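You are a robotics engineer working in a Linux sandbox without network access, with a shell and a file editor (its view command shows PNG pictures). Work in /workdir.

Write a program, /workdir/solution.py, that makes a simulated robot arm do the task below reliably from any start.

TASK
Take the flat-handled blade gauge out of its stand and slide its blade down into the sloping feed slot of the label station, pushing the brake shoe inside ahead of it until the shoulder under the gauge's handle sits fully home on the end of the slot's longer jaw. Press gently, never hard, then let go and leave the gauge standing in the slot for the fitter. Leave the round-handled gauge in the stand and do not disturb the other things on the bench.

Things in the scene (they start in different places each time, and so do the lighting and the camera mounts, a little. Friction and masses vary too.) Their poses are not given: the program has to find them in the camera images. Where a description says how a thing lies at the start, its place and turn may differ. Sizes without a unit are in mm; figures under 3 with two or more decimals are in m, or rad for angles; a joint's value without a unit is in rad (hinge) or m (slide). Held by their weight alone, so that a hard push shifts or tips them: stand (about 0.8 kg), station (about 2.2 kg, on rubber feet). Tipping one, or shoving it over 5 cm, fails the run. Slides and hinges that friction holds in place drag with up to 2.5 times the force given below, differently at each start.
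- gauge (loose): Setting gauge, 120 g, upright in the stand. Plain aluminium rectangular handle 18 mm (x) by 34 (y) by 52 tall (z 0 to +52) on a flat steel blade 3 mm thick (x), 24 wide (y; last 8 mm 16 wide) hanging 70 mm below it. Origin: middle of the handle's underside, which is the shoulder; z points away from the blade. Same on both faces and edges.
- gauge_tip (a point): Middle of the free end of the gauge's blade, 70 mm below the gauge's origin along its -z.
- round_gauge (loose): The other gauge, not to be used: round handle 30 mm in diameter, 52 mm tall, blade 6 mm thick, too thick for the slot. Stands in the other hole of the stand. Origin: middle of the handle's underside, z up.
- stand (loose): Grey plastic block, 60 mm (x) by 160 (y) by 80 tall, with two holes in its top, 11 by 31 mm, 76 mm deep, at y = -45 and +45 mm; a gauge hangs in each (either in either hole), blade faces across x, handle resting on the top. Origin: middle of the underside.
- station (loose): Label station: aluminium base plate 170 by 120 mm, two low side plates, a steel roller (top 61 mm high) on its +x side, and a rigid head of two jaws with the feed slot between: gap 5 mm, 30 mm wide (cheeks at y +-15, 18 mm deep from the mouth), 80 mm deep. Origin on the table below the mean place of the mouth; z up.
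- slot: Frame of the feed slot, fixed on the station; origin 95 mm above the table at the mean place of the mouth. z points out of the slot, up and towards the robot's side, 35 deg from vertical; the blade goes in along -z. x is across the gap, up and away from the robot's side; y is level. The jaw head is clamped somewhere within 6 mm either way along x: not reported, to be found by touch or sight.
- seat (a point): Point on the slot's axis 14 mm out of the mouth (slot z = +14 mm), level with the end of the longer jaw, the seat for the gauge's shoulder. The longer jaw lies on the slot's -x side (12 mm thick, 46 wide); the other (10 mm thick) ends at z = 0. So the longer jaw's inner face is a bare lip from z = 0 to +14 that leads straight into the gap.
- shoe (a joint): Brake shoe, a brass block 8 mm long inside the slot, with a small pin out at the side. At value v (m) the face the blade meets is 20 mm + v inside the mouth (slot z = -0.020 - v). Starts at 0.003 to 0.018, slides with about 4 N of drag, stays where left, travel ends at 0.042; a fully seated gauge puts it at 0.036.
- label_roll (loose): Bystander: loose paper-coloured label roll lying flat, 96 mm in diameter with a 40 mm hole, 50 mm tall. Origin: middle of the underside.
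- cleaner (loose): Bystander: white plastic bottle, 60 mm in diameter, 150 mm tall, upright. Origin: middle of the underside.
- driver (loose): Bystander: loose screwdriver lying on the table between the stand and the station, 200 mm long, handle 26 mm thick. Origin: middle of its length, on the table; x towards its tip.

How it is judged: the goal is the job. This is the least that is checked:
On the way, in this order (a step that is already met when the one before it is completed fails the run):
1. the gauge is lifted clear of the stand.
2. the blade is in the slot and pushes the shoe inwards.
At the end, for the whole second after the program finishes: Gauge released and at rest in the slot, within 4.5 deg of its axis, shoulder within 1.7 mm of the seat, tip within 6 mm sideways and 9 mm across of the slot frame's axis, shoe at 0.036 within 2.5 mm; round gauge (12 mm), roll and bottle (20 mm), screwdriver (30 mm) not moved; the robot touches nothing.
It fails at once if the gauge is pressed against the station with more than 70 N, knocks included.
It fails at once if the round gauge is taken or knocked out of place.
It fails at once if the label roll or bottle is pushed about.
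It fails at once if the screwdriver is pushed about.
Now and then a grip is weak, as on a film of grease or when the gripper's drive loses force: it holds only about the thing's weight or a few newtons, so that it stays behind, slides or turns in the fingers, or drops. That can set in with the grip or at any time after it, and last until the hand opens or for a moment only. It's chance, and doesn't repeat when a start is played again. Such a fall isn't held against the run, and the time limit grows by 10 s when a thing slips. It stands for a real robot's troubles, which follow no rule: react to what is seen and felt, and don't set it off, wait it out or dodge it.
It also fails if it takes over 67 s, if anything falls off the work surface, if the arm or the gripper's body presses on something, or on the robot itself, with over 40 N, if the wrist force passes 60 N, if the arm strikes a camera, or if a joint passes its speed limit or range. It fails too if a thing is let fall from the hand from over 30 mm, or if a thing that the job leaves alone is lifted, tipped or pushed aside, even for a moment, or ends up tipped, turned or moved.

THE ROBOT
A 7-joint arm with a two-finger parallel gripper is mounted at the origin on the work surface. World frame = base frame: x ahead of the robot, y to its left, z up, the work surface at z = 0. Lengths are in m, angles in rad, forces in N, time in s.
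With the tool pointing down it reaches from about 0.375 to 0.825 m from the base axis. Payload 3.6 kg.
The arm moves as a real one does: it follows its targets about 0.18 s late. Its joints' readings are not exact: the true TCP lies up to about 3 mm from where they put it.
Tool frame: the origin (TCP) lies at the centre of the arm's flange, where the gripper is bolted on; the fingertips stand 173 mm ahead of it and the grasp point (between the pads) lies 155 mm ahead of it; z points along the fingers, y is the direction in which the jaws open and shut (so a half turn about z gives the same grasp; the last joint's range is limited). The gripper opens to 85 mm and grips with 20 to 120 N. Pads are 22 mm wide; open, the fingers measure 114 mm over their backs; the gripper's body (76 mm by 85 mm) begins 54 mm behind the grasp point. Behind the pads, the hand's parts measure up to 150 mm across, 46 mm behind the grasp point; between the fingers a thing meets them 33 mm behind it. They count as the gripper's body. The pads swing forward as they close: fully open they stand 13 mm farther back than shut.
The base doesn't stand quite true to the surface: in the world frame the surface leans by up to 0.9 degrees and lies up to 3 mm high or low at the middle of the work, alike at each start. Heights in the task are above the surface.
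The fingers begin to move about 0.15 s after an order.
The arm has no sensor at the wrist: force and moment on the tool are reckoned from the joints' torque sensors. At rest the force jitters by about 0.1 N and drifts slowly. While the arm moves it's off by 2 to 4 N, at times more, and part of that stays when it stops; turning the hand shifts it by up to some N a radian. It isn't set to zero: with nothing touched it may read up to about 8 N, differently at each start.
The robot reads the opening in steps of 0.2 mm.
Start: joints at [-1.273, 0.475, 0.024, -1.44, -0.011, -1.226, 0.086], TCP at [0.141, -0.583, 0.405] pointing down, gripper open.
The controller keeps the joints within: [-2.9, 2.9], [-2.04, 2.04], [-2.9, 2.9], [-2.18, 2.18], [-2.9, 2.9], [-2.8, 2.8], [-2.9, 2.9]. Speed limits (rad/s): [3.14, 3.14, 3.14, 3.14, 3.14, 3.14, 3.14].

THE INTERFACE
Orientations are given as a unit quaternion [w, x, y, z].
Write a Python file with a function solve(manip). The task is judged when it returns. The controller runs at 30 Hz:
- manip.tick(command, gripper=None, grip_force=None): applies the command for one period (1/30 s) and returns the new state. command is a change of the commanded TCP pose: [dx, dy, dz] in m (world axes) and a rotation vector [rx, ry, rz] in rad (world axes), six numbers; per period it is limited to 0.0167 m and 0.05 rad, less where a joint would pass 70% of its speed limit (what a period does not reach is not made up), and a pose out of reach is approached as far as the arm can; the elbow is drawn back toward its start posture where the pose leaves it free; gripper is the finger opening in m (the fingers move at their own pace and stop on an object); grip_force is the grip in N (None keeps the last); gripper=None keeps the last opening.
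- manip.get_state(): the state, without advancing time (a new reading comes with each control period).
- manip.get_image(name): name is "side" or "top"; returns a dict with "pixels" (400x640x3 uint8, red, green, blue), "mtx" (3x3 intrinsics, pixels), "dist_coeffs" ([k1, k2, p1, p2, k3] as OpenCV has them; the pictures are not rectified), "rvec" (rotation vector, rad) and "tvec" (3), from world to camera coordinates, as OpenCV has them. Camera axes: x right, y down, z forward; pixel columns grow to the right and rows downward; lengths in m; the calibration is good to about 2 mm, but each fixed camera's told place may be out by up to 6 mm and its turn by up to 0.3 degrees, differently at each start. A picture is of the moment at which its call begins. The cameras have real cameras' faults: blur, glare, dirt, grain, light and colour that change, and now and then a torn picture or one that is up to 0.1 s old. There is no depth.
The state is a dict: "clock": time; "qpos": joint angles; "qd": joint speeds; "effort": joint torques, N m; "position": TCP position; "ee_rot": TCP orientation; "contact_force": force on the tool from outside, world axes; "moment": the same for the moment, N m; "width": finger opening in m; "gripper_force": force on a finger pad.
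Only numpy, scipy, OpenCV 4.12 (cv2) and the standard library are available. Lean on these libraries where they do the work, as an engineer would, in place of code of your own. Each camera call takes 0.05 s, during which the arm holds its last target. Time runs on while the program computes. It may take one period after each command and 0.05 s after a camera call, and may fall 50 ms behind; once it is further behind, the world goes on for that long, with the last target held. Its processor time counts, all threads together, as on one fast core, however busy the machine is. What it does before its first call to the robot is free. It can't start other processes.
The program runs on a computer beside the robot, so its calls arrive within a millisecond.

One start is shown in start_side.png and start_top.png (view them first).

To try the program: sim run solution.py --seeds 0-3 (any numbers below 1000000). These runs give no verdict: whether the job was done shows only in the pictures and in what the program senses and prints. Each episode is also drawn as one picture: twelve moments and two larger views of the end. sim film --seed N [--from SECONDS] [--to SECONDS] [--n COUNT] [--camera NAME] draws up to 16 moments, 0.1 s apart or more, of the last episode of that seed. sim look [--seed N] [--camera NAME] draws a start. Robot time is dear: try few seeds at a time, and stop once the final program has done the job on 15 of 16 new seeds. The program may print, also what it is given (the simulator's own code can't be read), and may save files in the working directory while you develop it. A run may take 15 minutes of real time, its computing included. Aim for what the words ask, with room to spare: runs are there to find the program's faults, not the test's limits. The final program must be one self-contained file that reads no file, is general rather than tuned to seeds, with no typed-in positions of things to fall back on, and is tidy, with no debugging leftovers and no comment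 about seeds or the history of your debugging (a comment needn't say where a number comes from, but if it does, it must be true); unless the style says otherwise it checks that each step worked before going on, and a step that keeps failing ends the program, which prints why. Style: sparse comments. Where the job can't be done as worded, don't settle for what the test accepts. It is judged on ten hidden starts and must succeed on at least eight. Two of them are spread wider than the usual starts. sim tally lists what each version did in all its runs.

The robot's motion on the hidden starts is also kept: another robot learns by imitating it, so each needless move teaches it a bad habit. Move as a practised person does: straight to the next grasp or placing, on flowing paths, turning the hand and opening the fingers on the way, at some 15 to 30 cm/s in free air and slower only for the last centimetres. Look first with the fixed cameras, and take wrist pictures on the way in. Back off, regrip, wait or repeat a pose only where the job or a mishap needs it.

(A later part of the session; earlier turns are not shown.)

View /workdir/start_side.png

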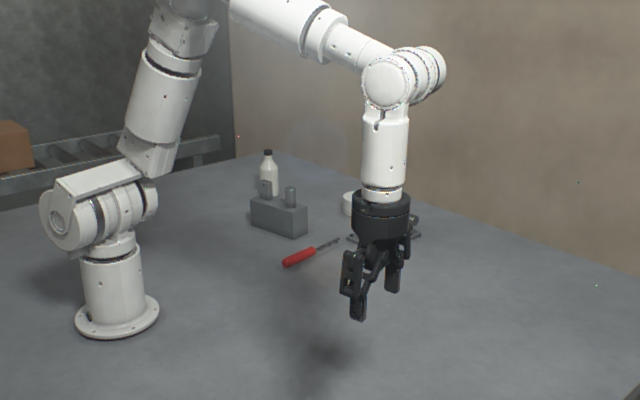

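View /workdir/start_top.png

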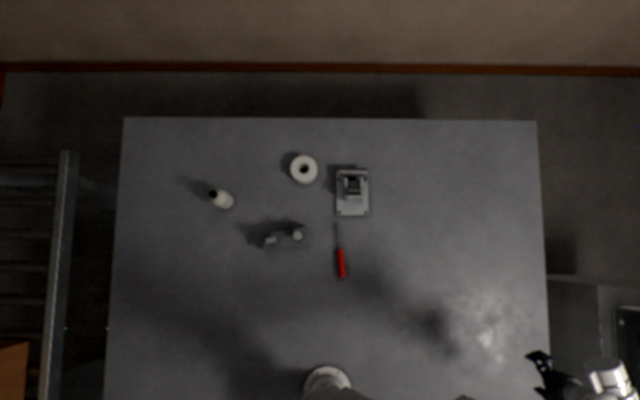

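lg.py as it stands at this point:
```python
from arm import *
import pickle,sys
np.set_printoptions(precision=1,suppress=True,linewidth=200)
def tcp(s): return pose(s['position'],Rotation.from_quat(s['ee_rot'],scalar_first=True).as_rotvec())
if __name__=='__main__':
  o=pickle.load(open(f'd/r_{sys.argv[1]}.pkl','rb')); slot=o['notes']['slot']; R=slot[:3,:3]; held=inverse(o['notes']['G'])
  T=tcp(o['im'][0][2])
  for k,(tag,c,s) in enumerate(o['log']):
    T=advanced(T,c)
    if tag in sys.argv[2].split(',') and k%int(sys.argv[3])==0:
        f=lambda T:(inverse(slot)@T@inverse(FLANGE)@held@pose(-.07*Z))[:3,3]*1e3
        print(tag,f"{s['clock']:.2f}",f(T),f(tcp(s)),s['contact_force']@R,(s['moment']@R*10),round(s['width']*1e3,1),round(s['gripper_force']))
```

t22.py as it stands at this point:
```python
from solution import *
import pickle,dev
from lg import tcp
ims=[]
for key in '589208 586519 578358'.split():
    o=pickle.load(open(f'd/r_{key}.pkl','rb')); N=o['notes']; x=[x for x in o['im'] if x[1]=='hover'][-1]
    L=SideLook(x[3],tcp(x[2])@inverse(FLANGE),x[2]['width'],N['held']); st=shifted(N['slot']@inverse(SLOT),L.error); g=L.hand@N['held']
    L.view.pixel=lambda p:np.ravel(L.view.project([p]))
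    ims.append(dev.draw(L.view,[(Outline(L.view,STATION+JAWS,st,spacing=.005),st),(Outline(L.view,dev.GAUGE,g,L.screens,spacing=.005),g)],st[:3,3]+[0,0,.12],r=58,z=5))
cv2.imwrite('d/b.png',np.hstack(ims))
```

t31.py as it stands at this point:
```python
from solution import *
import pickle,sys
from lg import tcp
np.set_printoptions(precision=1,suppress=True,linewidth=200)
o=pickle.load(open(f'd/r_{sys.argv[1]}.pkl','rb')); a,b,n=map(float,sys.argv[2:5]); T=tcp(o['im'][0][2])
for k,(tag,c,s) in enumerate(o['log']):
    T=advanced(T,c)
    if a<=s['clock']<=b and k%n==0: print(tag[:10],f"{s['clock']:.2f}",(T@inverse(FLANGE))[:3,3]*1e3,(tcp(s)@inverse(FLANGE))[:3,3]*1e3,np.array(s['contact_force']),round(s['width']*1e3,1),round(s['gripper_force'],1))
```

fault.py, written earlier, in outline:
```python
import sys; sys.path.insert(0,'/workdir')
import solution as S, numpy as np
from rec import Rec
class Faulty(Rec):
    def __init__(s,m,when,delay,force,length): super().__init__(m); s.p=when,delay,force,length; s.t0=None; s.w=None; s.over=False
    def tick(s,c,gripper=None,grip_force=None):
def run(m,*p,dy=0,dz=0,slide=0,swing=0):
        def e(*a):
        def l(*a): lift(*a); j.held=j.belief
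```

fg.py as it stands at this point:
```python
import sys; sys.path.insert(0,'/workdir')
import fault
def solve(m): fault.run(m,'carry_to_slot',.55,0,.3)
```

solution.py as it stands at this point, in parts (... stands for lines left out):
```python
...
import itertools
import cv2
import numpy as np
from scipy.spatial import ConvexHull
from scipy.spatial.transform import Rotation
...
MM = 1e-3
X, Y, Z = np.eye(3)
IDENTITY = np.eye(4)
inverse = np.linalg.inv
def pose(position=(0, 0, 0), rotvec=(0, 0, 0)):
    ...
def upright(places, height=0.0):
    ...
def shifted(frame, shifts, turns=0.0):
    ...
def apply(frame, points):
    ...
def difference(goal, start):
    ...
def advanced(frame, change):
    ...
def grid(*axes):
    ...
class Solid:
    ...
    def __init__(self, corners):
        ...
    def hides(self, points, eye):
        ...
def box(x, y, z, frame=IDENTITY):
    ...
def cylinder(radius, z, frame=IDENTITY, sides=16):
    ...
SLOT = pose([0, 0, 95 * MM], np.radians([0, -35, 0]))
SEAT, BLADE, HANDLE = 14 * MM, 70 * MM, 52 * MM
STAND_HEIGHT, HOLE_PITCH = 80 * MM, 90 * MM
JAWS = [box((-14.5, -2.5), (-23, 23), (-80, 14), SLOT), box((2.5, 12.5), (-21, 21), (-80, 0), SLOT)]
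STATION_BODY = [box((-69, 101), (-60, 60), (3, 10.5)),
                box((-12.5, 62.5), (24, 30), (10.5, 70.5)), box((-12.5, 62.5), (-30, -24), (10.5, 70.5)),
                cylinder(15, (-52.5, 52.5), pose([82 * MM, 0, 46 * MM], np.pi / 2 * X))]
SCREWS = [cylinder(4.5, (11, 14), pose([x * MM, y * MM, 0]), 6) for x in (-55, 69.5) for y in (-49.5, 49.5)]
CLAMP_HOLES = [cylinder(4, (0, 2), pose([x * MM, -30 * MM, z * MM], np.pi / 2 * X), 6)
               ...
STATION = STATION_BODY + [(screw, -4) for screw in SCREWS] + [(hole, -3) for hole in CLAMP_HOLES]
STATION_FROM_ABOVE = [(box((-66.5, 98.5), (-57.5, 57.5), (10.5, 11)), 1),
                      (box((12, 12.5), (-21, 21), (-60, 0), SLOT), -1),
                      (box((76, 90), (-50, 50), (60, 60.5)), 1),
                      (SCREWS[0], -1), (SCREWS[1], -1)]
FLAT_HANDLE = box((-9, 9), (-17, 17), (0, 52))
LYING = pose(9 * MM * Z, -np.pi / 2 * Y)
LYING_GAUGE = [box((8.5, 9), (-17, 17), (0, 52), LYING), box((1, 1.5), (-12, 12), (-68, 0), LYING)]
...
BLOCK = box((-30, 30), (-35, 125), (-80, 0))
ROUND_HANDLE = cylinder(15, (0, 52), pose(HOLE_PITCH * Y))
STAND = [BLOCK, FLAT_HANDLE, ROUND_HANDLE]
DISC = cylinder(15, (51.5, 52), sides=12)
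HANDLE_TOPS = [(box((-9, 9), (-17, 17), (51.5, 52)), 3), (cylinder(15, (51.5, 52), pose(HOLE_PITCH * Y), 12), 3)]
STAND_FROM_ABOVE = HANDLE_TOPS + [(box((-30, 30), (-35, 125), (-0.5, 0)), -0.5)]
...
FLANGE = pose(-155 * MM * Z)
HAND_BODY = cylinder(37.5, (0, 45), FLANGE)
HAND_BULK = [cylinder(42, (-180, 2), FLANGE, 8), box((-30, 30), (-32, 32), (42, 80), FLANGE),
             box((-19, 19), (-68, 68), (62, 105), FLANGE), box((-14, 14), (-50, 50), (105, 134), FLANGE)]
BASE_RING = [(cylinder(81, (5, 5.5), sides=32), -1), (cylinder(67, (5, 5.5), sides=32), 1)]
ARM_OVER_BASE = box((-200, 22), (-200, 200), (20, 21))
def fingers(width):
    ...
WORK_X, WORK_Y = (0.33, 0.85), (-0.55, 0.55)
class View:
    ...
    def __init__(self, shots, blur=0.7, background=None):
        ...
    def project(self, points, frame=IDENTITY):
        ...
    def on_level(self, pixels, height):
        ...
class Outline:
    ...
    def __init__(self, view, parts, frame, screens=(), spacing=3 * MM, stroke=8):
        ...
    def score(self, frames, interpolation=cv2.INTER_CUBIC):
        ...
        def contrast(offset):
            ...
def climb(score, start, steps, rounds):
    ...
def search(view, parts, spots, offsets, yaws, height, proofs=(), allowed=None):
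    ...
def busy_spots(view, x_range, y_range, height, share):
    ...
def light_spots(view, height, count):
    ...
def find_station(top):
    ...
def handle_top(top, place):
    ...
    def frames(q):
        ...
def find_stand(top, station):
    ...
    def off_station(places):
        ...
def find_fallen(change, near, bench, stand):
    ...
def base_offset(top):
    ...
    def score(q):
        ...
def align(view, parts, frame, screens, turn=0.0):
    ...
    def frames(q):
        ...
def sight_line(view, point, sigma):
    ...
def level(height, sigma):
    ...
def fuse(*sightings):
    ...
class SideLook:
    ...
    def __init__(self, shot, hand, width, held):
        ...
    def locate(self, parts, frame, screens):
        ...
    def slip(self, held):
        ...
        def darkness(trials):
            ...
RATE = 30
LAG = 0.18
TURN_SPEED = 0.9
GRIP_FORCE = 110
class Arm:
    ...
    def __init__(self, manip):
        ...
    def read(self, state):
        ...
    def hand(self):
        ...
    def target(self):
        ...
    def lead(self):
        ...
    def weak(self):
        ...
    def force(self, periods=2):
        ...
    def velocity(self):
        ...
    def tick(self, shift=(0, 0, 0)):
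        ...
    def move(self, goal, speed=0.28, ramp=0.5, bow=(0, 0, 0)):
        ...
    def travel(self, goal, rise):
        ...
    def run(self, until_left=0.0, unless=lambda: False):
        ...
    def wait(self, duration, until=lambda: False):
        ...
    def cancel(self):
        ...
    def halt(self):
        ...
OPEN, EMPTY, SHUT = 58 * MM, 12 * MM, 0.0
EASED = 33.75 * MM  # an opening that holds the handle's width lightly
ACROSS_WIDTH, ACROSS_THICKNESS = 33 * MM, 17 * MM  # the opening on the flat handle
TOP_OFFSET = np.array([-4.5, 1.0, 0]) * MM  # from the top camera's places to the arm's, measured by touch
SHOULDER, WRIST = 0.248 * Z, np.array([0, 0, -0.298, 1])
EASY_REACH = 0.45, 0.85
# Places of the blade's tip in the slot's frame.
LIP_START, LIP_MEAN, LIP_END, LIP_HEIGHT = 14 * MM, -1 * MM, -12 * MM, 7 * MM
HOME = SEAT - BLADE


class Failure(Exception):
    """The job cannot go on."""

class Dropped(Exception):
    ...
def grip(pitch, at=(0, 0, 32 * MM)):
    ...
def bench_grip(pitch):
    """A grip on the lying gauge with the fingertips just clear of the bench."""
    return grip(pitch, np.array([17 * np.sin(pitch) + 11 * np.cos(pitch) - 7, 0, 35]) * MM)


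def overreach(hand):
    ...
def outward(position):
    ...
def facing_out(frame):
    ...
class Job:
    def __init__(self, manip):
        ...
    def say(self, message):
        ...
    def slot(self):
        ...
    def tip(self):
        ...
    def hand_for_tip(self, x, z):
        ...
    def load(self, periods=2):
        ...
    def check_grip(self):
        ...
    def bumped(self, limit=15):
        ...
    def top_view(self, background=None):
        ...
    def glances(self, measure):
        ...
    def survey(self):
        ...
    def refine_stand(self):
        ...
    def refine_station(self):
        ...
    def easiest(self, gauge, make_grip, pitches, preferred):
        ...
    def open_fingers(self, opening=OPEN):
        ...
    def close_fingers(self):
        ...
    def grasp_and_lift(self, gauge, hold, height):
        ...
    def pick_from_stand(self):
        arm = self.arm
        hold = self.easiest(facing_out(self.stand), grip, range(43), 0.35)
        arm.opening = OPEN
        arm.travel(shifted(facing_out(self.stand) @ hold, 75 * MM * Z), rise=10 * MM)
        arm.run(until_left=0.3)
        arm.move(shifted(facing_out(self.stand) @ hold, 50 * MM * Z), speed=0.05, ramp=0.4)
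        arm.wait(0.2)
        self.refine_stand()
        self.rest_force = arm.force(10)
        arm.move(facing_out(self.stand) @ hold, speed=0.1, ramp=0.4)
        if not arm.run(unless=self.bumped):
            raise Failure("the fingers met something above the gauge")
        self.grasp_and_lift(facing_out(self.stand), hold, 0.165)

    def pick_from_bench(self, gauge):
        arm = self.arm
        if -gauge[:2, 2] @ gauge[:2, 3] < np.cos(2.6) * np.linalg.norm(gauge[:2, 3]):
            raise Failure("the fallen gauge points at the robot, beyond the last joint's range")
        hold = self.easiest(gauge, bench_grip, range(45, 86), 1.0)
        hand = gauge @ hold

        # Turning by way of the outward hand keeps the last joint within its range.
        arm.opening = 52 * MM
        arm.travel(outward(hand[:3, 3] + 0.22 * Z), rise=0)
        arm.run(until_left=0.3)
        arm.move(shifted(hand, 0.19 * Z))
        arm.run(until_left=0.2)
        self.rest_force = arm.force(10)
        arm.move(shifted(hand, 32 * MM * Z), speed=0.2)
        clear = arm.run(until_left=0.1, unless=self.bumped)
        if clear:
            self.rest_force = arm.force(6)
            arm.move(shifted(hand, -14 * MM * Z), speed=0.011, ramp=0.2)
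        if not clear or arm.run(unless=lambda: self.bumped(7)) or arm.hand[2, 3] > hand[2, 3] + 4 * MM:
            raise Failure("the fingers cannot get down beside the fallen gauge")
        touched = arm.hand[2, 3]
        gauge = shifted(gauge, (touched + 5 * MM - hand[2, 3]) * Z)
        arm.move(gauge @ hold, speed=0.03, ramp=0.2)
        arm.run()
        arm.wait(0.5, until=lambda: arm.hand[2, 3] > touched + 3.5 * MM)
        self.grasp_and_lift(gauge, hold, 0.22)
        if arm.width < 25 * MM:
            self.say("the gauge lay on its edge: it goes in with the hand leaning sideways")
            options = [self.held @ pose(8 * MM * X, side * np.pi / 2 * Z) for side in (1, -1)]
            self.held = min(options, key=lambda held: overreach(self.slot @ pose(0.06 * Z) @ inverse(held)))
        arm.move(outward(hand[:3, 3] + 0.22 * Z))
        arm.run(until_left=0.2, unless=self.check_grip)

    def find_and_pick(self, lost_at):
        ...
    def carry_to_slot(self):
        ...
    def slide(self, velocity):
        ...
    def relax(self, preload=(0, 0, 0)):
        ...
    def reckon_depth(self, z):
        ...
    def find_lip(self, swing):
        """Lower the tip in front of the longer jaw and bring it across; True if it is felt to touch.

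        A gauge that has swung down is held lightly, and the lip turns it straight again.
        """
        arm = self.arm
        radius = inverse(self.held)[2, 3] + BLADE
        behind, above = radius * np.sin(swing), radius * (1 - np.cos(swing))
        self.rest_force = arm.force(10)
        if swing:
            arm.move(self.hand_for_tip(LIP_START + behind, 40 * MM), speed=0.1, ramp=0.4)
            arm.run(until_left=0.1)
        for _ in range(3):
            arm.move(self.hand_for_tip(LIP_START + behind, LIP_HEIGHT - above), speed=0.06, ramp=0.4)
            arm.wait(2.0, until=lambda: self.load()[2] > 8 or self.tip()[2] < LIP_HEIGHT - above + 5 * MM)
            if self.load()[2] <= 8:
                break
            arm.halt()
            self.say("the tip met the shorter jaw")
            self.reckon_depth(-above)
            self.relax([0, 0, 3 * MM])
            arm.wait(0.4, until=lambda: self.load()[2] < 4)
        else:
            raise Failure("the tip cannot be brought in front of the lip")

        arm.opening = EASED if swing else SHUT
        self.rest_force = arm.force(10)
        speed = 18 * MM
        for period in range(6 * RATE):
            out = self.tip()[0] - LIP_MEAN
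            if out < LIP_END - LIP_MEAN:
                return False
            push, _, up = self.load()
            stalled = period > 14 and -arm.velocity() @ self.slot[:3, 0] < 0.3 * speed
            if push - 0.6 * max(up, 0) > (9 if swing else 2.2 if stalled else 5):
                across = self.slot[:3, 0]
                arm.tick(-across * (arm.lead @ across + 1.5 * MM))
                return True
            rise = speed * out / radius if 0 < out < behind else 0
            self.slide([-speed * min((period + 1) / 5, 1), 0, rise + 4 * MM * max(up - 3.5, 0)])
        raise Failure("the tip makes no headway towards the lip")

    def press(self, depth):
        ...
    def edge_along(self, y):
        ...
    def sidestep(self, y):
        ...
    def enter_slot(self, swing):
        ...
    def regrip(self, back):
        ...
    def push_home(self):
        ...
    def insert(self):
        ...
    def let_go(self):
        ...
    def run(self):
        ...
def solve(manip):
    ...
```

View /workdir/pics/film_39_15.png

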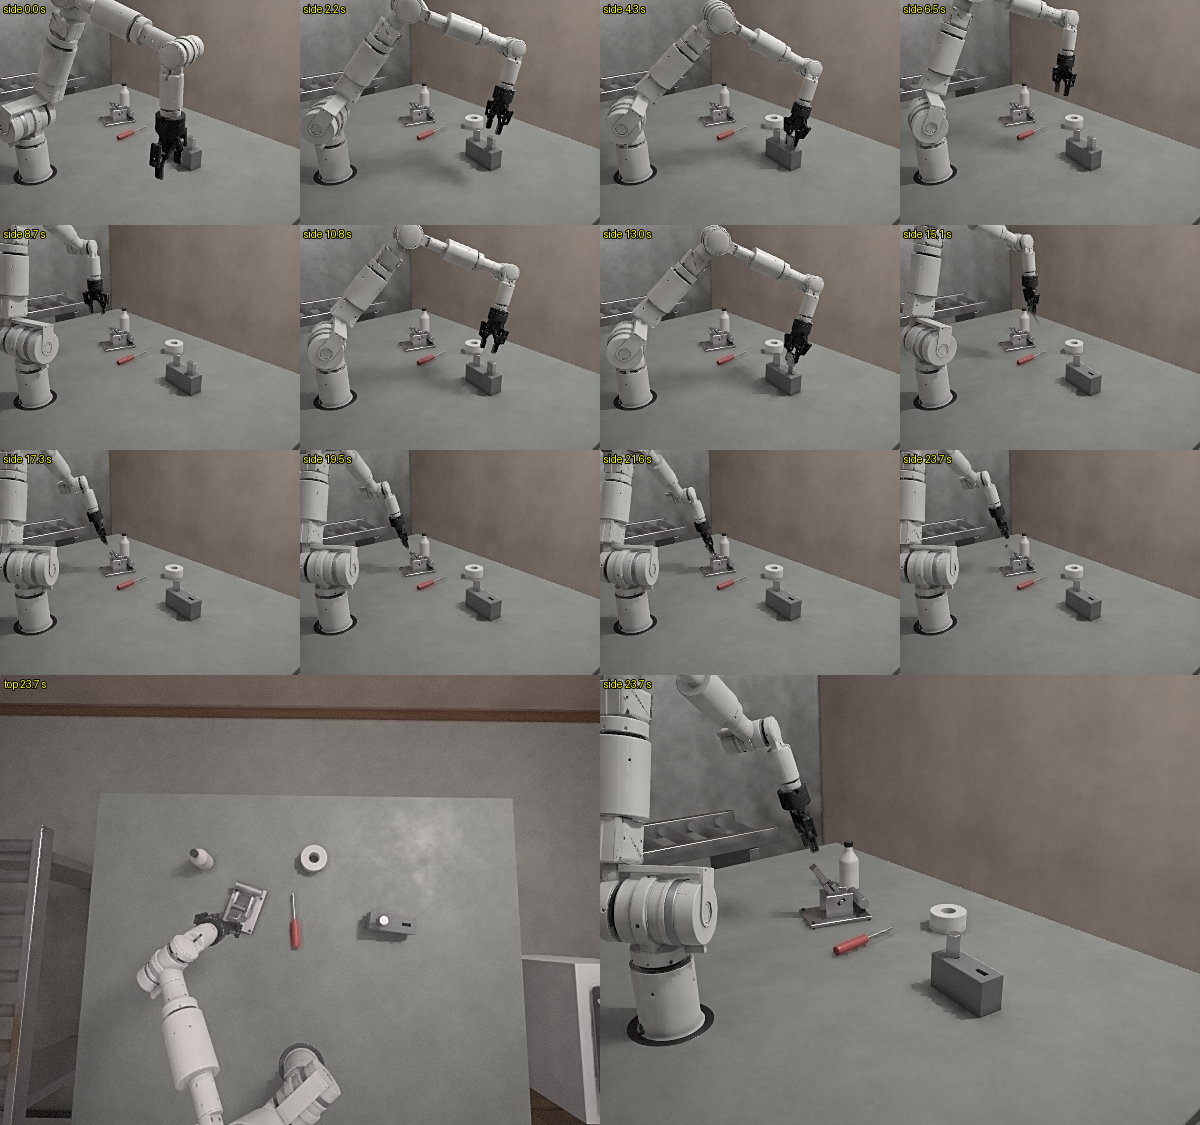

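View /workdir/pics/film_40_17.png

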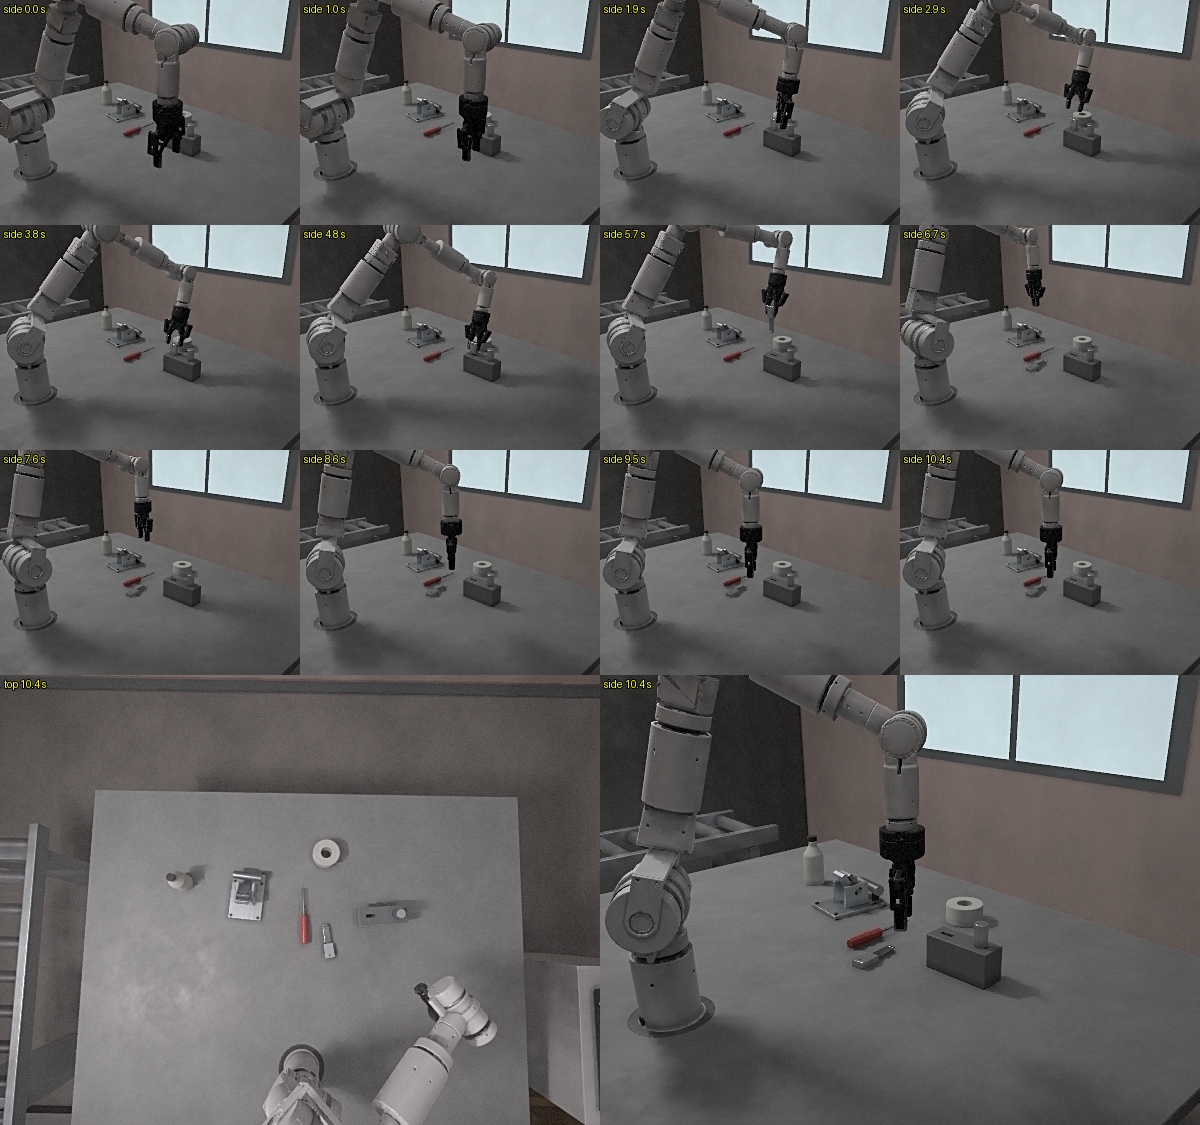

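```bash
cd /workdir && sed -i 's/range(45, 86), 1.0/range(45, 116), 1.0/; s/17 \* np.sin(pitch) + 11 \* np.cos(pitch) - 7/17 * np.sin(pitch) + 11 * abs(np.cos(pitch)) - 7/' solution.py && sim run fg.py --seeds 17 --film
```

```text
seed 17: ran (34.68 s, 0.28 s of it while the program computed)
  peaks (forces smoothed over 0.04 s; joint_speed as a share of its limit): {'wrist_N': 21.76, 'joint_speed': 0.32}
  printed:
    fault over 6.0
      6.4 s  the gauge is not in the fingers
     20.4 s  the gauge has slid 0 mm and swung 9 deg in the fingers
        find_lip [-12.4  -0.4   7.2] [ 2.5 -0.1  1.3] 8.7
     24.4 s  no lip felt: the gauge yields in the fingers or passed above it
        press [-16.6  -0.   -3.6] [-0.8  0.3 15.9] 8.3
        press [-16.5   0.3  -3.8] [-1.1 -0.2 17. ] 8.8
     25.5 s  the blade is caught 52 mm short of home
        press [-18.4   5.7  -4.6] [-1.7 -1.5 15.8] 8.1
     27.1 s  the blade is caught 51 mm short of home
        press [-19.6  -3.4  -5.4] [-2.9 -0.9 15.5] 8.6
     28.9 s  the blade is caught 51 mm short of home
        press [-20.8   9.9  -5.9] [-2.4 -3.  15. ] 8.4
     30.9 s  the blade is caught 50 mm short of home
        press [-21.   -9.1  -8.4] [-0.5 -0.7 10.8] 8.4
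     33.4 s  stopped: the blade does not go into the slot
    key 586519
seed 17 drawn, picture: /workdir/pics/film_42_17.png
1 run
```

View /workdir/pics/film_42_17.png

```bash
cd /workdir && cat > t22.py <<'E'
from solution import *
import pickle,dev,sys
from lg import tcp
ims=[]
for key in sys.argv[1:]:
    o=pickle.load(open(f'd/r_{key}.pkl','rb')); N=o['notes']
    for x in [x for x in o['im'] if x[1]=='hover'][-3:]:
        L=SideLook(x[3],tcp(x[2])@inverse(FLANGE),x[2]['width'],N['held']); st=shifted(N['slot']@inverse(SLOT),L.error); g=L.hand@N['held']
        print(L.error,L.slip(N['held']))
        L.view.pixel=lambda p:np.ravel(L.view.project([p]))
        ims.append(dev.draw(L.view,[(Outline(L.view,STATION+JAWS,st,spacing=.005),st),(Outline(L.view,fingers(.033)+[HAND_BODY],L.hand,spacing=.005),L.hand),(Outline(L.view,dev.GAUGE,g,L.screens,spacing=.005),g)],st[:3,3]+[0,0,.14],r=58,z=5))
cv2.imwrite('d/b.png',np.hstack(ims))
E
python t22.py 586519; python t31.py 586519 13 18 4
```

View /workdir/d/b.png

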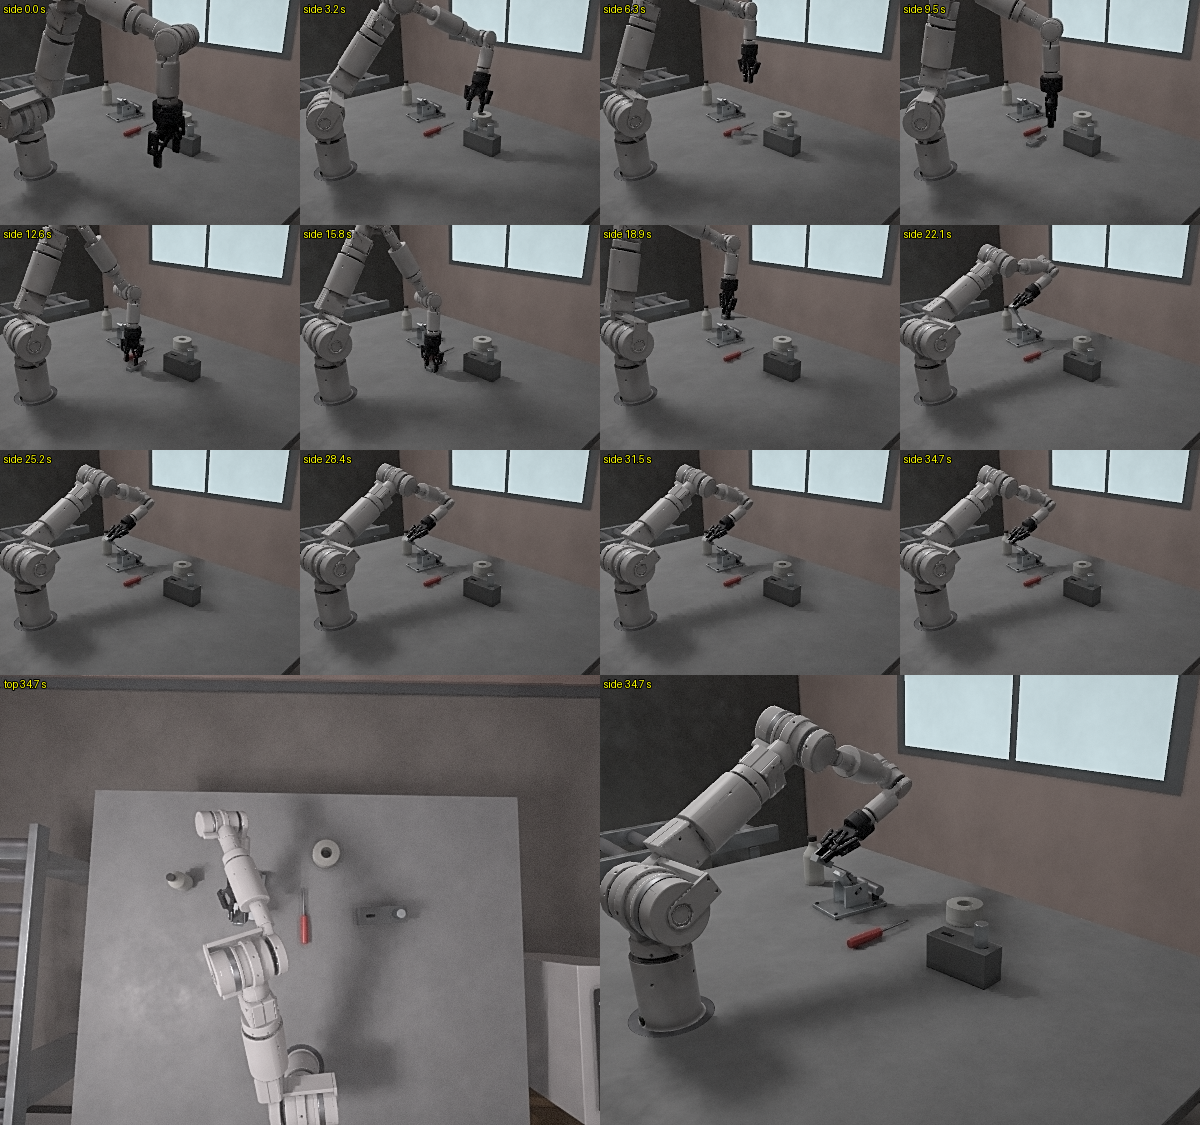

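```text
[-0. -0. -0.] [0. 0.]
[ 0. -0.  0.] [0.  0.4]
[ 0. -0. -0.] [0.  0.2]
pick_from_ 13.03 [402.8 -91.1  47.1] [403.1 -91.5  49.5] [ 1.1 -2.2  0.1] 52.0 0.0
pick_from_ 13.17 [402.8 -91.1  45.7] [403.  -91.5  48. ] [ 0.7 -2.5  0.3] 52.0 0.0
pick_from_ 13.30 [402.8 -91.1  44.2] [403.  -91.5  46.5] [ 0.9 -2.5  0.5] 52.0 0.0
pick_from_ 13.43 [402.8 -91.1  42.7] [403.  -91.5  45. ] [-0.1 -2.6 -0.4] 52.0 0.0
pick_from_ 13.57 [402.8 -91.1  41.3] [403.  -91.5  43.6] [-0.7 -1.3 -0.4] 52.0 0.0
pick_from_ 13.70 [402.8 -91.1  39.8] [403.  -91.5  42.1] [ 0.2 -1.3 -1.2] 52.0 0.0
pick_from_ 13.83 [402.8 -91.1  38.4] [403.  -91.5  40.7] [-0.1 -1.4 -2.4] 52.0 0.0
pick_from_ 13.97 [402.8 -91.1  36.9] [403.  -91.5  39.2] [-1.2 -1.7 -1. ] 52.0 0.0
pick_from_ 14.10 [402.8 -91.1  35.4] [403.1 -91.5  37.8] [ 0.1 -0.5 -0.8] 52.0 0.0
pick_from_ 14.23 [402.8 -91.1  34. ] [403.1 -91.5  36.3] [-0.6 -1.  -0.7] 52.0 0.0
pick_from_ 14.37 [402.8 -91.1  32.5] [403.2 -91.5  34.9] [ 0.7 -0.2 -0.3] 52.0 0.0
pick_from_ 14.50 [402.8 -91.1  31.1] [402.9 -91.5  33.3] [ 0.9 -0.6 -0.3] 52.0 0.0
pick_from_ 14.63 [402.8 -91.1  29.6] [403.  -91.5  31.9] [ 1.1 -1.8 -0.8] 52.0 0.0
pick_from_ 14.77 [402.8 -91.1  28.1] [403.  -91.5  30.4] [ 1.6  1.  -1.1] 52.0 0.0
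pick_from_ 14.90 [402.8 -91.1  26.7] [403.  -91.5  29. ] [-0.3  1.5 -1.5] 52.0 0.0
pick_from_ 15.03 [402.8 -91.1  25.2] [403.  -91.5  27.5] [ 0.8  0.3 -1.1] 52.0 0.0
pick_from_ 15.17 [402.8 -91.1  23.8] [403.  -91.5  26.1] [ 2.   0.4 -0.1] 52.0 0.0
pick_from_ 15.30 [402.8 -91.1  22.3] [403.  -91.5  24.6] [ 0.7 -0.4 -0.2] 52.0 0.0
pick_from_ 15.43 [402.8 -91.1  20.8] [403.  -91.5  23.1] [ 1.2 -0.9 -1.9] 52.0 0.0
pick_from_ 15.57 [402.8 -91.1  19.4] [403.  -91.5  21.8] [-0.6 -0.2  5.8] 52.0 3.6
pick_from_ 15.70 [402.8 -91.1  20.2] [403.  -91.4  21.5] [ 2.  -1.7 22.5] 52.0 11.6
pick_from_ 15.83 [402.8 -91.1  22.4] [402.9 -91.4  21.5] [ 1.8 -1.3 20.2] 52.0 10.4
pick_from_ 15.97 [402.8 -91.1  25.8] [402.9 -91.4  21.6] [ 2.2 -1.9 16.7] 52.0 8.2
pick_from_ 16.10 [402.8 -91.1  26.6] [400.9 -91.   22.5] [ 1.  -1.2 -0.4] 52.0 0.0
pick_from_ 16.23 [402.8 -91.1  26.6] [400.4 -91.   24.2] [ 0.7 -0.5 -0.9] 52.0 0.0
grasp_and_ 16.37 [402.8 -91.1  26.6] [401.6 -91.2  25.6] [ 2.7  0.2 -0.3] 52.0 0.0
grasp_and_ 16.50 [402.8 -91.1  26.6] [402.3 -91.4  26.4] [ 2.2 -0.9 -0. ] 50.6 0.0
grasp_and_ 16.63 [402.8 -91.1  26.6] [402.5 -91.4  27.3] [ 1.7 -0.9 10.1] 32.4 90.2
grasp_and_ 16.77 [402.8 -91.1  29.2] [402.6 -91.4  27.4] [ 1.8 -1.1  5. ] 32.0 104.2
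grasp_and_ 16.90 [402.8 -91.1  45.4] [402.5 -91.2  29.6] [ 1.9 -1.  -1.2] 33.1 33.9
grasp_and_ 17.03 [402.8 -91.1  72.7] [402.3 -91.6  42.6] [ 0.4 -1.  -4.9] 31.0 114.4
grasp_and_ 17.17 [402.8 -91.1 101.1] [402.5 -92.7  65.7] [-0.4 -0.6 -2.3] 31.0 114.4
grasp_and_ 17.30 [402.8 -91.1 129.5] [402.6 -93.3  92.8] [ 0.6 -0.2 -2.8] 31.0 114.4
grasp_and_ 17.43 [402.8 -91.1 157.8] [402.6 -93.2 120.9] [ 1.   0.  -3.7] 31.0 114.4
grasp_and_ 17.57 [402.8 -91.1 186.2] [402.6 -93.2 149.2] [-0.1 -0.1 -2.9] 31.0 114.4
pick_from_ 17.70 [402.8 -91.1 214.5] [402.5 -93.1 177.5] [-0.5 -0.2 -2.1] 31.0 114.4
pick_from_ 17.83 [402.8 -91.1 237.5] [402.5 -93.1 205.6] [ 0.7 -2.2 -3.1] 31.0 114.5
pick_from_ 17.97 [402.8 -91.1 244.7] [402.7 -93.1 229. ] [ 0.3 -0.2 -1.1] 31.0 114.6
```

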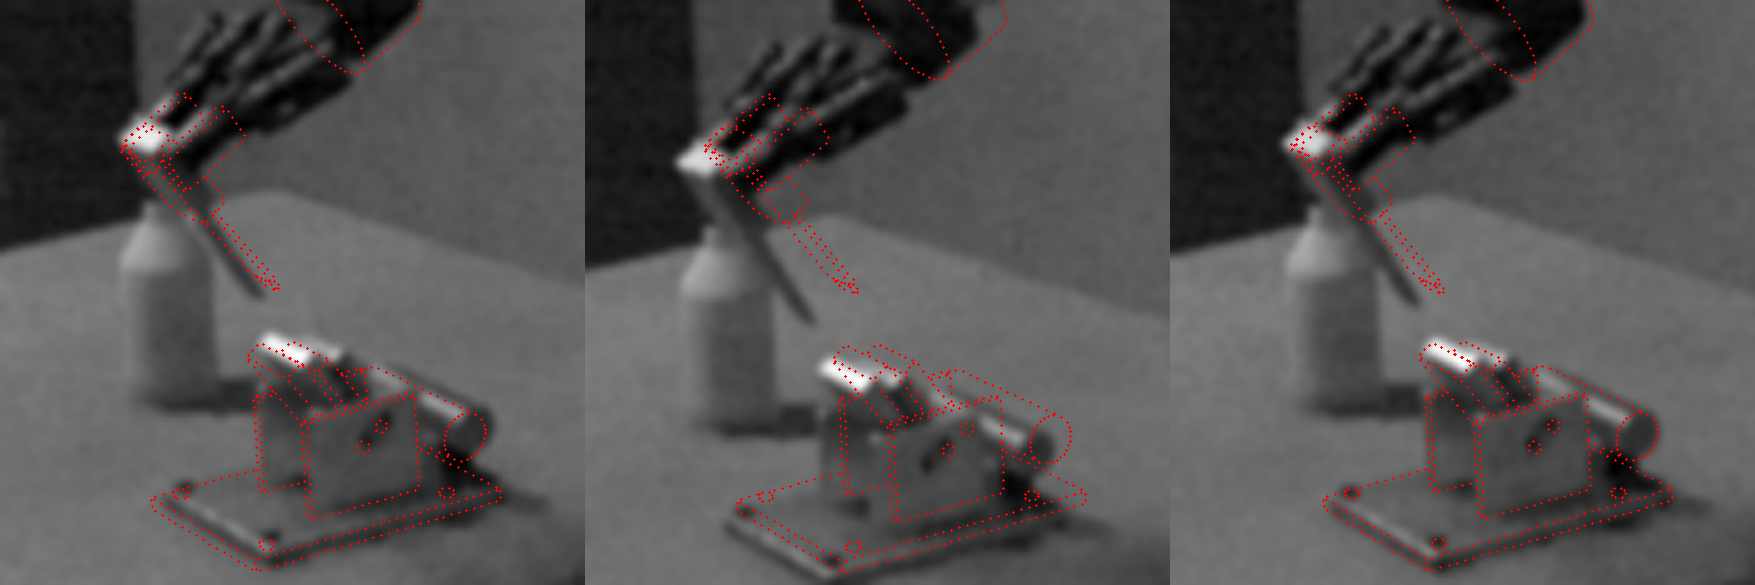

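```bash
cd /workdir && python - <<'E'
s=open('solution.py').read()
def rep(a,b):
    global s
    assert s.count(a)==1,(s.count(a),a)
    s=s.replace(a,b)
rep('''            out = self.tip()[0] - LIP_MEAN
            if out < LIP_END - LIP_MEAN:
                return False
            push, _, up = self.load()
            stalled = period > 14 and -arm.velocity() @ self.slot[:3, 0] < 0.3 * speed
            if push - 0.6 * max(up, 0) > (9 if swing else 2.2 if stalled else 5):
                across = self.slot[:3, 0]
                arm.tick(-across * (arm.lead @ across + 1.5 * MM))
                return True
''','''            out = self.tip()[0] - LIP_MEAN
            push, _, up = self.load()
            stalled = period > 14 and -arm.velocity() @ across < 0.3 * speed
            felt = push - 0.6 * max(up, 0) > (9 if swing else 2.2 if stalled else 5)
            if felt or out < -LIP_RANGE * (0.45 if arm.weak else 1):
                arm.tick(-across * (arm.lead @ across + 1.5 * MM))
                return felt
''')
rep("        speed = 18 * MM\n","        speed, across = 18 * MM, self.slot[:3, 0]\n")
rep("LIP_START, LIP_MEAN, LIP_END, LIP_HEIGHT = 14 * MM, -1 * MM, -12 * MM, 7 * MM","LIP_START, LIP_MEAN, LIP_RANGE, LIP_HEIGHT = 14 * MM, -1 * MM, 10 * MM, 7 * MM")
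rep('''        clear = arm.run(until_left=0.1, unless=self.bumped)
        if clear:
            self.rest_force = arm.force(6)
            arm.move(shifted(hand, -14 * MM * Z), speed=0.011, ramp=0.2)
        if not clear or arm.run(unless=lambda: self.bumped(7)) or arm.hand[2, 3] > hand[2, 3] + 4 * MM:
            raise Failure("the fingers cannot get down beside the fallen gauge")
''','''        for height, speed, limit in (32 * MM, 0.2, 15), (8 * MM, 0.03, 7), (-14 * MM, 0.011, 7):
            self.rest_force = arm.force(6)
            arm.move(shifted(hand, height * Z), speed, ramp=0.3)
            if not arm.run(until_left=0.15, unless=lambda: self.bumped(limit)):
                break
        if not -10 * MM < arm.hand[2, 3] - hand[2, 3] < 4 * MM:
            raise Failure("the fingers cannot get down beside the fallen gauge")
''')
rep('''        self.rest_force = arm.force(10)
        arm.move(shifted(hand, 32 * MM * Z), speed=0.2)
''','')
rep("gauge = shifted(gauge, (touched + 5 * MM - hand[2, 3]) * Z)","gauge = shifted(gauge, (touched + 4 * MM - hand[2, 3]) * Z)")
rep("touched + 3.5 * MM","touched + 2.5 * MM")
open('solution.py','w').write(s)
E
mk(){ printf "import sys; sys.path.insert(0,'/workdir')\nimport fault\ndef solve(m): fault.run(m,$2)\n" > $1.py; }
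mk fi "'carry_to_slot',1.3,0,.3"
sim run fg.py --seeds 17; sim run fi.py --seeds 16
```

```text
seed 17: ran (26.6 s, 0.27 s of it while the program computed)
  peaks (forces smoothed over 0.04 s; joint_speed as a share of its limit): {'wrist_N': 20.06, 'joint_speed': 0.7}
  printed:
    fault over 6.0
      6.4 s  the gauge is not in the fingers
        find_lip [ 0.9 -0.4  7. ] [ 5.7  2.8 -0.6] 109.0
        press [  2.7   0.4 -53.8] [ 1.1 -1.7 18.2] 108.2
     24.0 s  seated with 18 N, +2.2 mm from the expected depth
     25.3 s  done: the gauge stands in the slot
    key 586519
seed 17 drawn, picture: /workdir/pics/film_43_17.png
1 run
seed 16: ran (32.57 s, 0.28 s of it while the program computed)
  peaks (forces smoothed over 0.04 s; joint_speed as a share of its limit): {'wrist_N': 17.96, 'joint_speed': 0.42}
  printed:
    fault over 8.2
      8.6 s  the gauge is not in the fingers
        find_lip [8.3 2.6 5. ] [ 5.7 -0.9 -1.4] 113.1
        press [ 8.9 -1.2 -7.1] [ 5.5  3.9 13.5] 114.3
     26.7 s  the blade is caught 49 mm short of home
        press [  6.1   1.2 -42.7] [-1.   3.8 16.3] 113.1
     29.5 s  the handle has slid in the fingers
     31.3 s  stopped: what the fingers met is not the flat handle
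    key 609811
seed 16 drawn, picture: /workdir/pics/film_44_16.png
1 run
```

View /workdir/pics/film_44_16.png

```bash
cd /workdir && python t22.py 609811; python t31.py 609811 17 21 5; python t31.py 609811 28.8 32 3;  python - <<'E'
import pickle,numpy as np
np.set_printoptions(precision=2,suppress=True)
o=pickle.load(open('d/r_586519.pkl','rb'))
for t,c,s in o['log'][::6]:
    if np.abs(s['qd']).max()>.9: print(t,round(s['clock'],1),np.array(s['qpos']),np.array(s['qd']))
E
```

View /workdir/d/b.png

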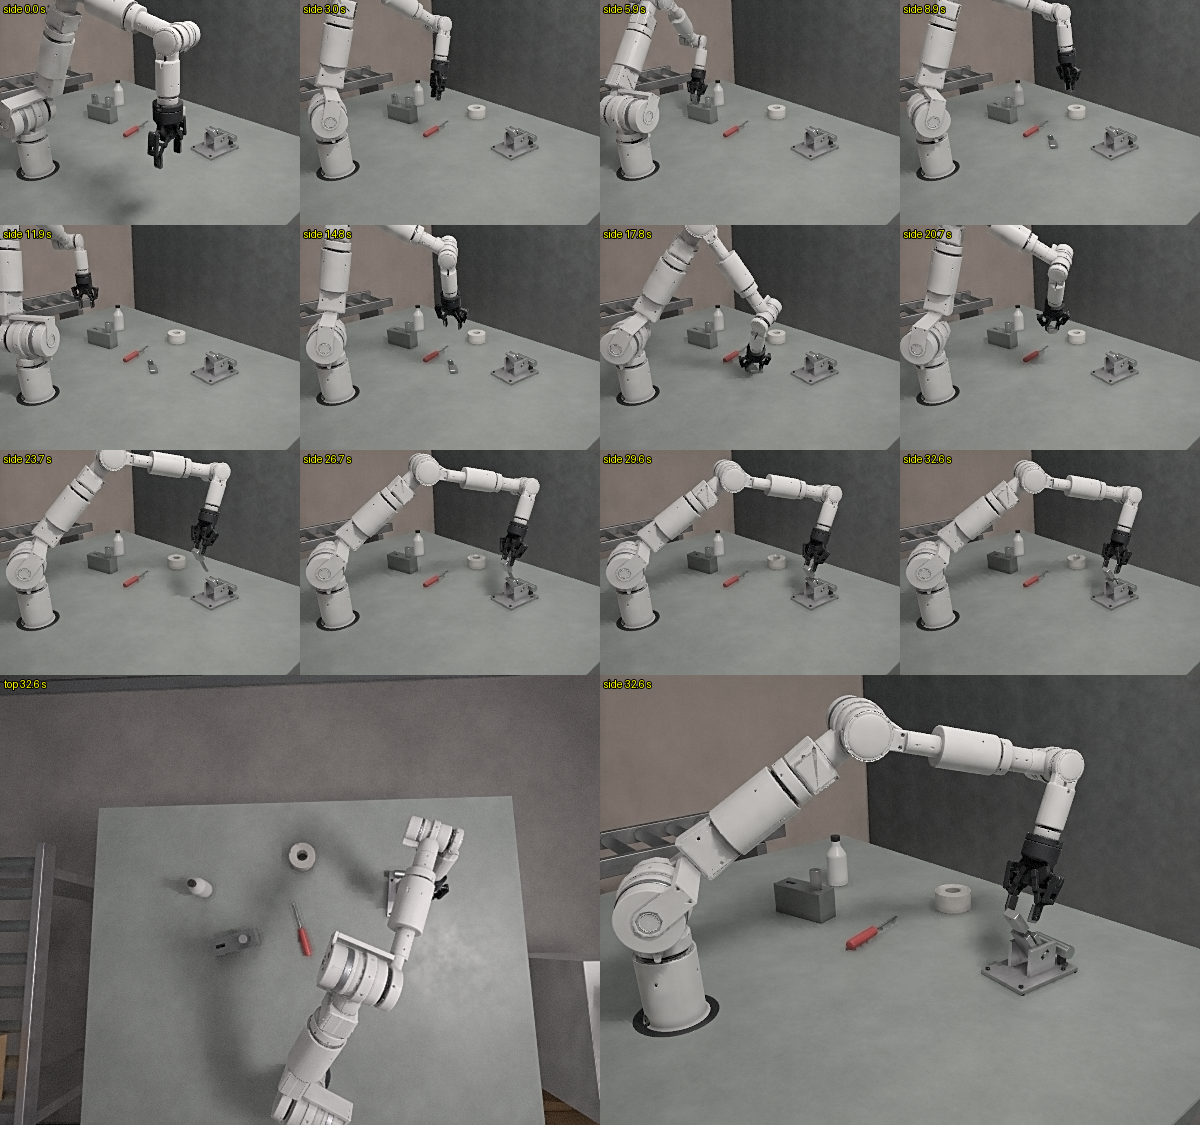

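```text
[ 0. -0.  0.] [0. 0.]
[ 0. -0.  0.] [0. 0.]
[ 0. -0.  0.] [0. 0.]
pick_from_ 17.09 [ 447.2 -176.3   34.8] [ 448.1 -176.5   40.1] [2.6 4.6 1.3] 52.0 0.0
pick_from_ 17.26 [ 447.2 -176.3   32.7] [ 448.1 -176.4   35.6] [1.2 3.8 3.9] 52.0 0.0
pick_from_ 17.43 [ 447.2 -176.3   31.3] [ 448.1 -176.4   33.3] [2.  3.9 3.8] 52.0 0.0
pick_from_ 17.59 [ 447.2 -176.3   29.5] [ 448.1 -176.4   31.7] [1.7 3.3 2.8] 52.0 0.0
pick_from_ 17.76 [ 447.2 -176.3   27.6] [ 448.1 -176.4   29.9] [2.6 4.3 2.4] 52.0 0.0
pick_from_ 17.93 [ 447.2 -176.3   25.8] [ 448.1 -176.4   28.1] [2.9 2.7 2.5] 52.0 0.0
pick_from_ 18.09 [ 447.2 -176.3   24. ] [ 448.1 -176.4   26.2] [2.1 4.  3.4] 52.0 0.0
pick_from_ 18.26 [ 447.2 -176.3   22.1] [ 448.1 -176.4   24.4] [1.9 2.5 2.8] 52.0 0.0
pick_from_ 18.43 [ 447.2 -176.3   20.3] [ 448.  -176.5   22.8] [1.6 2.6 8.5] 52.0 2.9
pick_from_ 18.59 [ 447.2 -176.3   21.3] [ 447.9 -176.7   22.5] [ 1.   0.7 15.6] 52.0 6.2
pick_from_ 18.76 [ 447.2 -176.3   25.1] [ 447.9 -176.7   22.5] [ 0.4  0.5 14.6] 52.0 5.7
pick_from_ 18.93 [ 447.2 -176.3   26.6] [ 447.9 -176.6   22.8] [2.1 4.9 5.3] 52.0 1.4
pick_from_ 19.09 [ 447.2 -176.3   26.6] [ 447.6 -176.3   24.5] [0.8 4.  2.2] 52.0 0.0
grasp_and_ 19.26 [ 447.2 -176.3   26.6] [ 446.9 -177.9   25.7] [0.7 4.  2. ] 52.0 0.0
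grasp_and_ 19.43 [ 447.2 -176.3   26.6] [ 447.7 -177.    26.5] [2.9 4.9 2.4] 36.3 0.0
grasp_and_ 19.59 [ 447.2 -176.3   29.2] [ 447.9 -176.3   27. ] [3.2 3.1 3.7] 31.3 109.9
grasp_and_ 19.76 [ 447.2 -176.3   51.8] [ 447.5 -176.    31.5] [2.6 1.5 0. ] 31.3 109.7
grasp_and_ 19.93 [ 447.2 -176.3   86.9] [ 446.3 -175.3   53. ] [ 3.   4.4 -0.1] 31.3 108.9
grasp_and_ 20.09 [ 447.2 -176.3  122.4] [ 446.8 -175.6   85.7] [2.2 1.5 1.1] 31.0 113.0
grasp_and_ 20.26 [ 447.2 -176.3  157.8] [ 446.9 -175.5  120.7] [3.2 3.4 0.9] 31.0 113.0
grasp_and_ 20.43 [ 447.2 -176.3  193.3] [ 446.9 -175.5  156. ] [ 2.3  2.4 -0.3] 31.0 113.0
pick_from_ 20.59 [ 447.2 -176.3  227.7] [ 446.9 -175.5  191.3] [3.6 3.4 0.9] 31.0 113.0
pick_from_ 20.76 [ 447.2 -176.3  245.3] [ 446.9 -175.7  223.8] [1.5 3.2 0.8] 31.0 113.1
pick_from_ 20.93 [ 447.2 -176.3  246.3] [ 446.  -175.3  241.1] [2.1 3.9 0.6] 31.0 113.2
press 28.81 [ 583.8 -360.8  174.4] [ 579.2 -361.5  180.1] [3.8 2.8 5.7] 31.0 113.7
press 28.91 [ 586.  -361.   171.7] [ 581.2 -362.1  177.4] [1.3 2.6 4.2] 31.0 113.7
press 29.01 [ 588.  -361.2  168.8] [ 582.4 -362.3  175.1] [0.9 2.  7.8] 31.0 113.4
press 29.11 [ 590.  -361.5  166. ] [ 583.6 -362.7  173. ] [-0.1  3.1 10.8] 31.0 113.4
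press 29.21 [ 592.1 -361.7  163.2] [ 584.8 -363.2  170.4] [-3.6  5.1 12.1] 31.0 113.5
press 29.31 [ 594.2 -361.8  160.3] [ 586.1 -363.5  167.9] [-6.5  8.2 11.4] 31.0 113.4
press 29.41 [ 596.2 -361.3  157.5] [ 587.4 -363.8  165.3] [-9.8  7.1 14.2] 31.0 113.2
press 29.51 [ 593.5 -361.8  161.3] [ 588.5 -363.9  162.9] [-7.6  6.8 13.5] 31.0 113.1
regrip 29.61 [ 588.5 -363.9  162.9] [ 588.5 -363.9  162.9] [-7.7  6.2 11.4] 31.0 113.1
regrip 29.71 [ 588.5 -363.9  162.9] [ 588.5 -363.9  162.4] [-3.4  5.4 13.9] 31.0 113.4
regrip 29.81 [ 588.5 -363.9  162.9] [ 589.5 -364.7  159.7] [-0.6  0.5  0.2] 41.8 0.0
regrip 29.91 [ 588.7 -364.   162.6] [ 588.5 -365.4  159.7] [0.8 0.4 0.8] 48.1 0.0
regrip 30.01 [ 589.7 -364.1  161.3] [ 587.6 -366.7  160.7] [ 2.5  0.9 -0.2] 48.1 0.0
regrip 30.11 [ 591.2 -364.2  159.1] [ 586.9 -368.2  161. ] [ 0.9 -0.2  1.1] 48.1 0.0
regrip 30.21 [ 592.6 -364.4  157.1] [ 587.6 -367.2  161. ] [ 0.2  0.3 -1. ] 48.1 0.0
regrip 30.31 [ 593.2 -364.5  156.1] [ 589.5 -366.5  161.5] [1.4 0.  0.8] 48.1 0.0
regrip 30.41 [ 593.3 -364.5  156.1] [ 591.5 -365.7  159.9] [1.2 1.  1.4] 48.1 0.0
regrip 30.51 [ 593.3 -364.5  156.1] [ 592.6 -365.   158.3] [ 0.7  1.4 -0. ] 48.1 0.0
regrip 30.61 [ 593.3 -364.5  156.1] [ 593.1 -364.8  157.5] [0.6 0.6 1.3] 48.1 0.0
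regrip 30.71 [ 593.3 -364.5  156.1] [ 593.3 -364.7  157. ] [ 2.5 -0.   0.6] 48.1 0.0
regrip 30.81 [ 593.3 -364.5  156.1] [ 593.4 -364.7  156.7] [2.1 0.3 0.6] 48.1 0.0
regrip 30.91 [ 593.3 -364.5  156.1] [ 593.4 -364.7  156.6] [ 2.7 -0.2  1.1] 37.2 0.0
regrip 31.01 [ 593.3 -364.5  156.1] [ 593.9 -364.7  157.1] [4.  0.7 7.1] 28.3 108.4
regrip 31.11 [ 593.3 -364.5  156.1] [ 594.  -364.7  157. ] [3.8 1.2 5. ] 28.1 108.6
regrip 31.21 [ 593.3 -364.5  156.1] [ 594.  -364.7  156.6] [2.4 0.4 1. ] 39.0 0.0
carry_to_slot 17.8 [ 0.06  0.27 -0.09 -1.76  0.05 -1.29  0.17] [ 0.15  0.53  0.31  0.73  0.13 -0.94  0.3 ]
carry_to_slot 17.9 [ 0.09  0.39 -0.03 -1.6   0.08 -1.49  0.24] [ 0.1   0.63  0.34  0.84  0.18 -1.01  0.33]
carry_to_slot 18.1 [ 0.11  0.52  0.04 -1.43  0.12 -1.69  0.31] [ 0.09  0.67  0.35  0.87  0.22 -0.98  0.37]
carry_to_slot 18.4 [ 0.13  0.65  0.11 -1.25  0.17 -1.88  0.39] [ 0.1   0.7   0.36  0.89  0.28 -0.94  0.44]
let_go 24.7 [ 0.15  1.26  0.52 -0.43  0.14 -2.43  0.74] [ 0.18  0.48  0.42  1.39 -0.24 -0.86  0.3 ]
let_go 24.9 [ 0.17  1.33  0.76 -0.24 -0.04 -2.56  0.81] [-0.03  0.18  1.81  0.43 -1.46 -0.44  0.38]
let_go 25.1 [ 0.13  1.36  1.16 -0.21 -0.37 -2.63  0.88] [-0.26  0.1   1.98 -0.01 -1.56 -0.21  0.39]
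```

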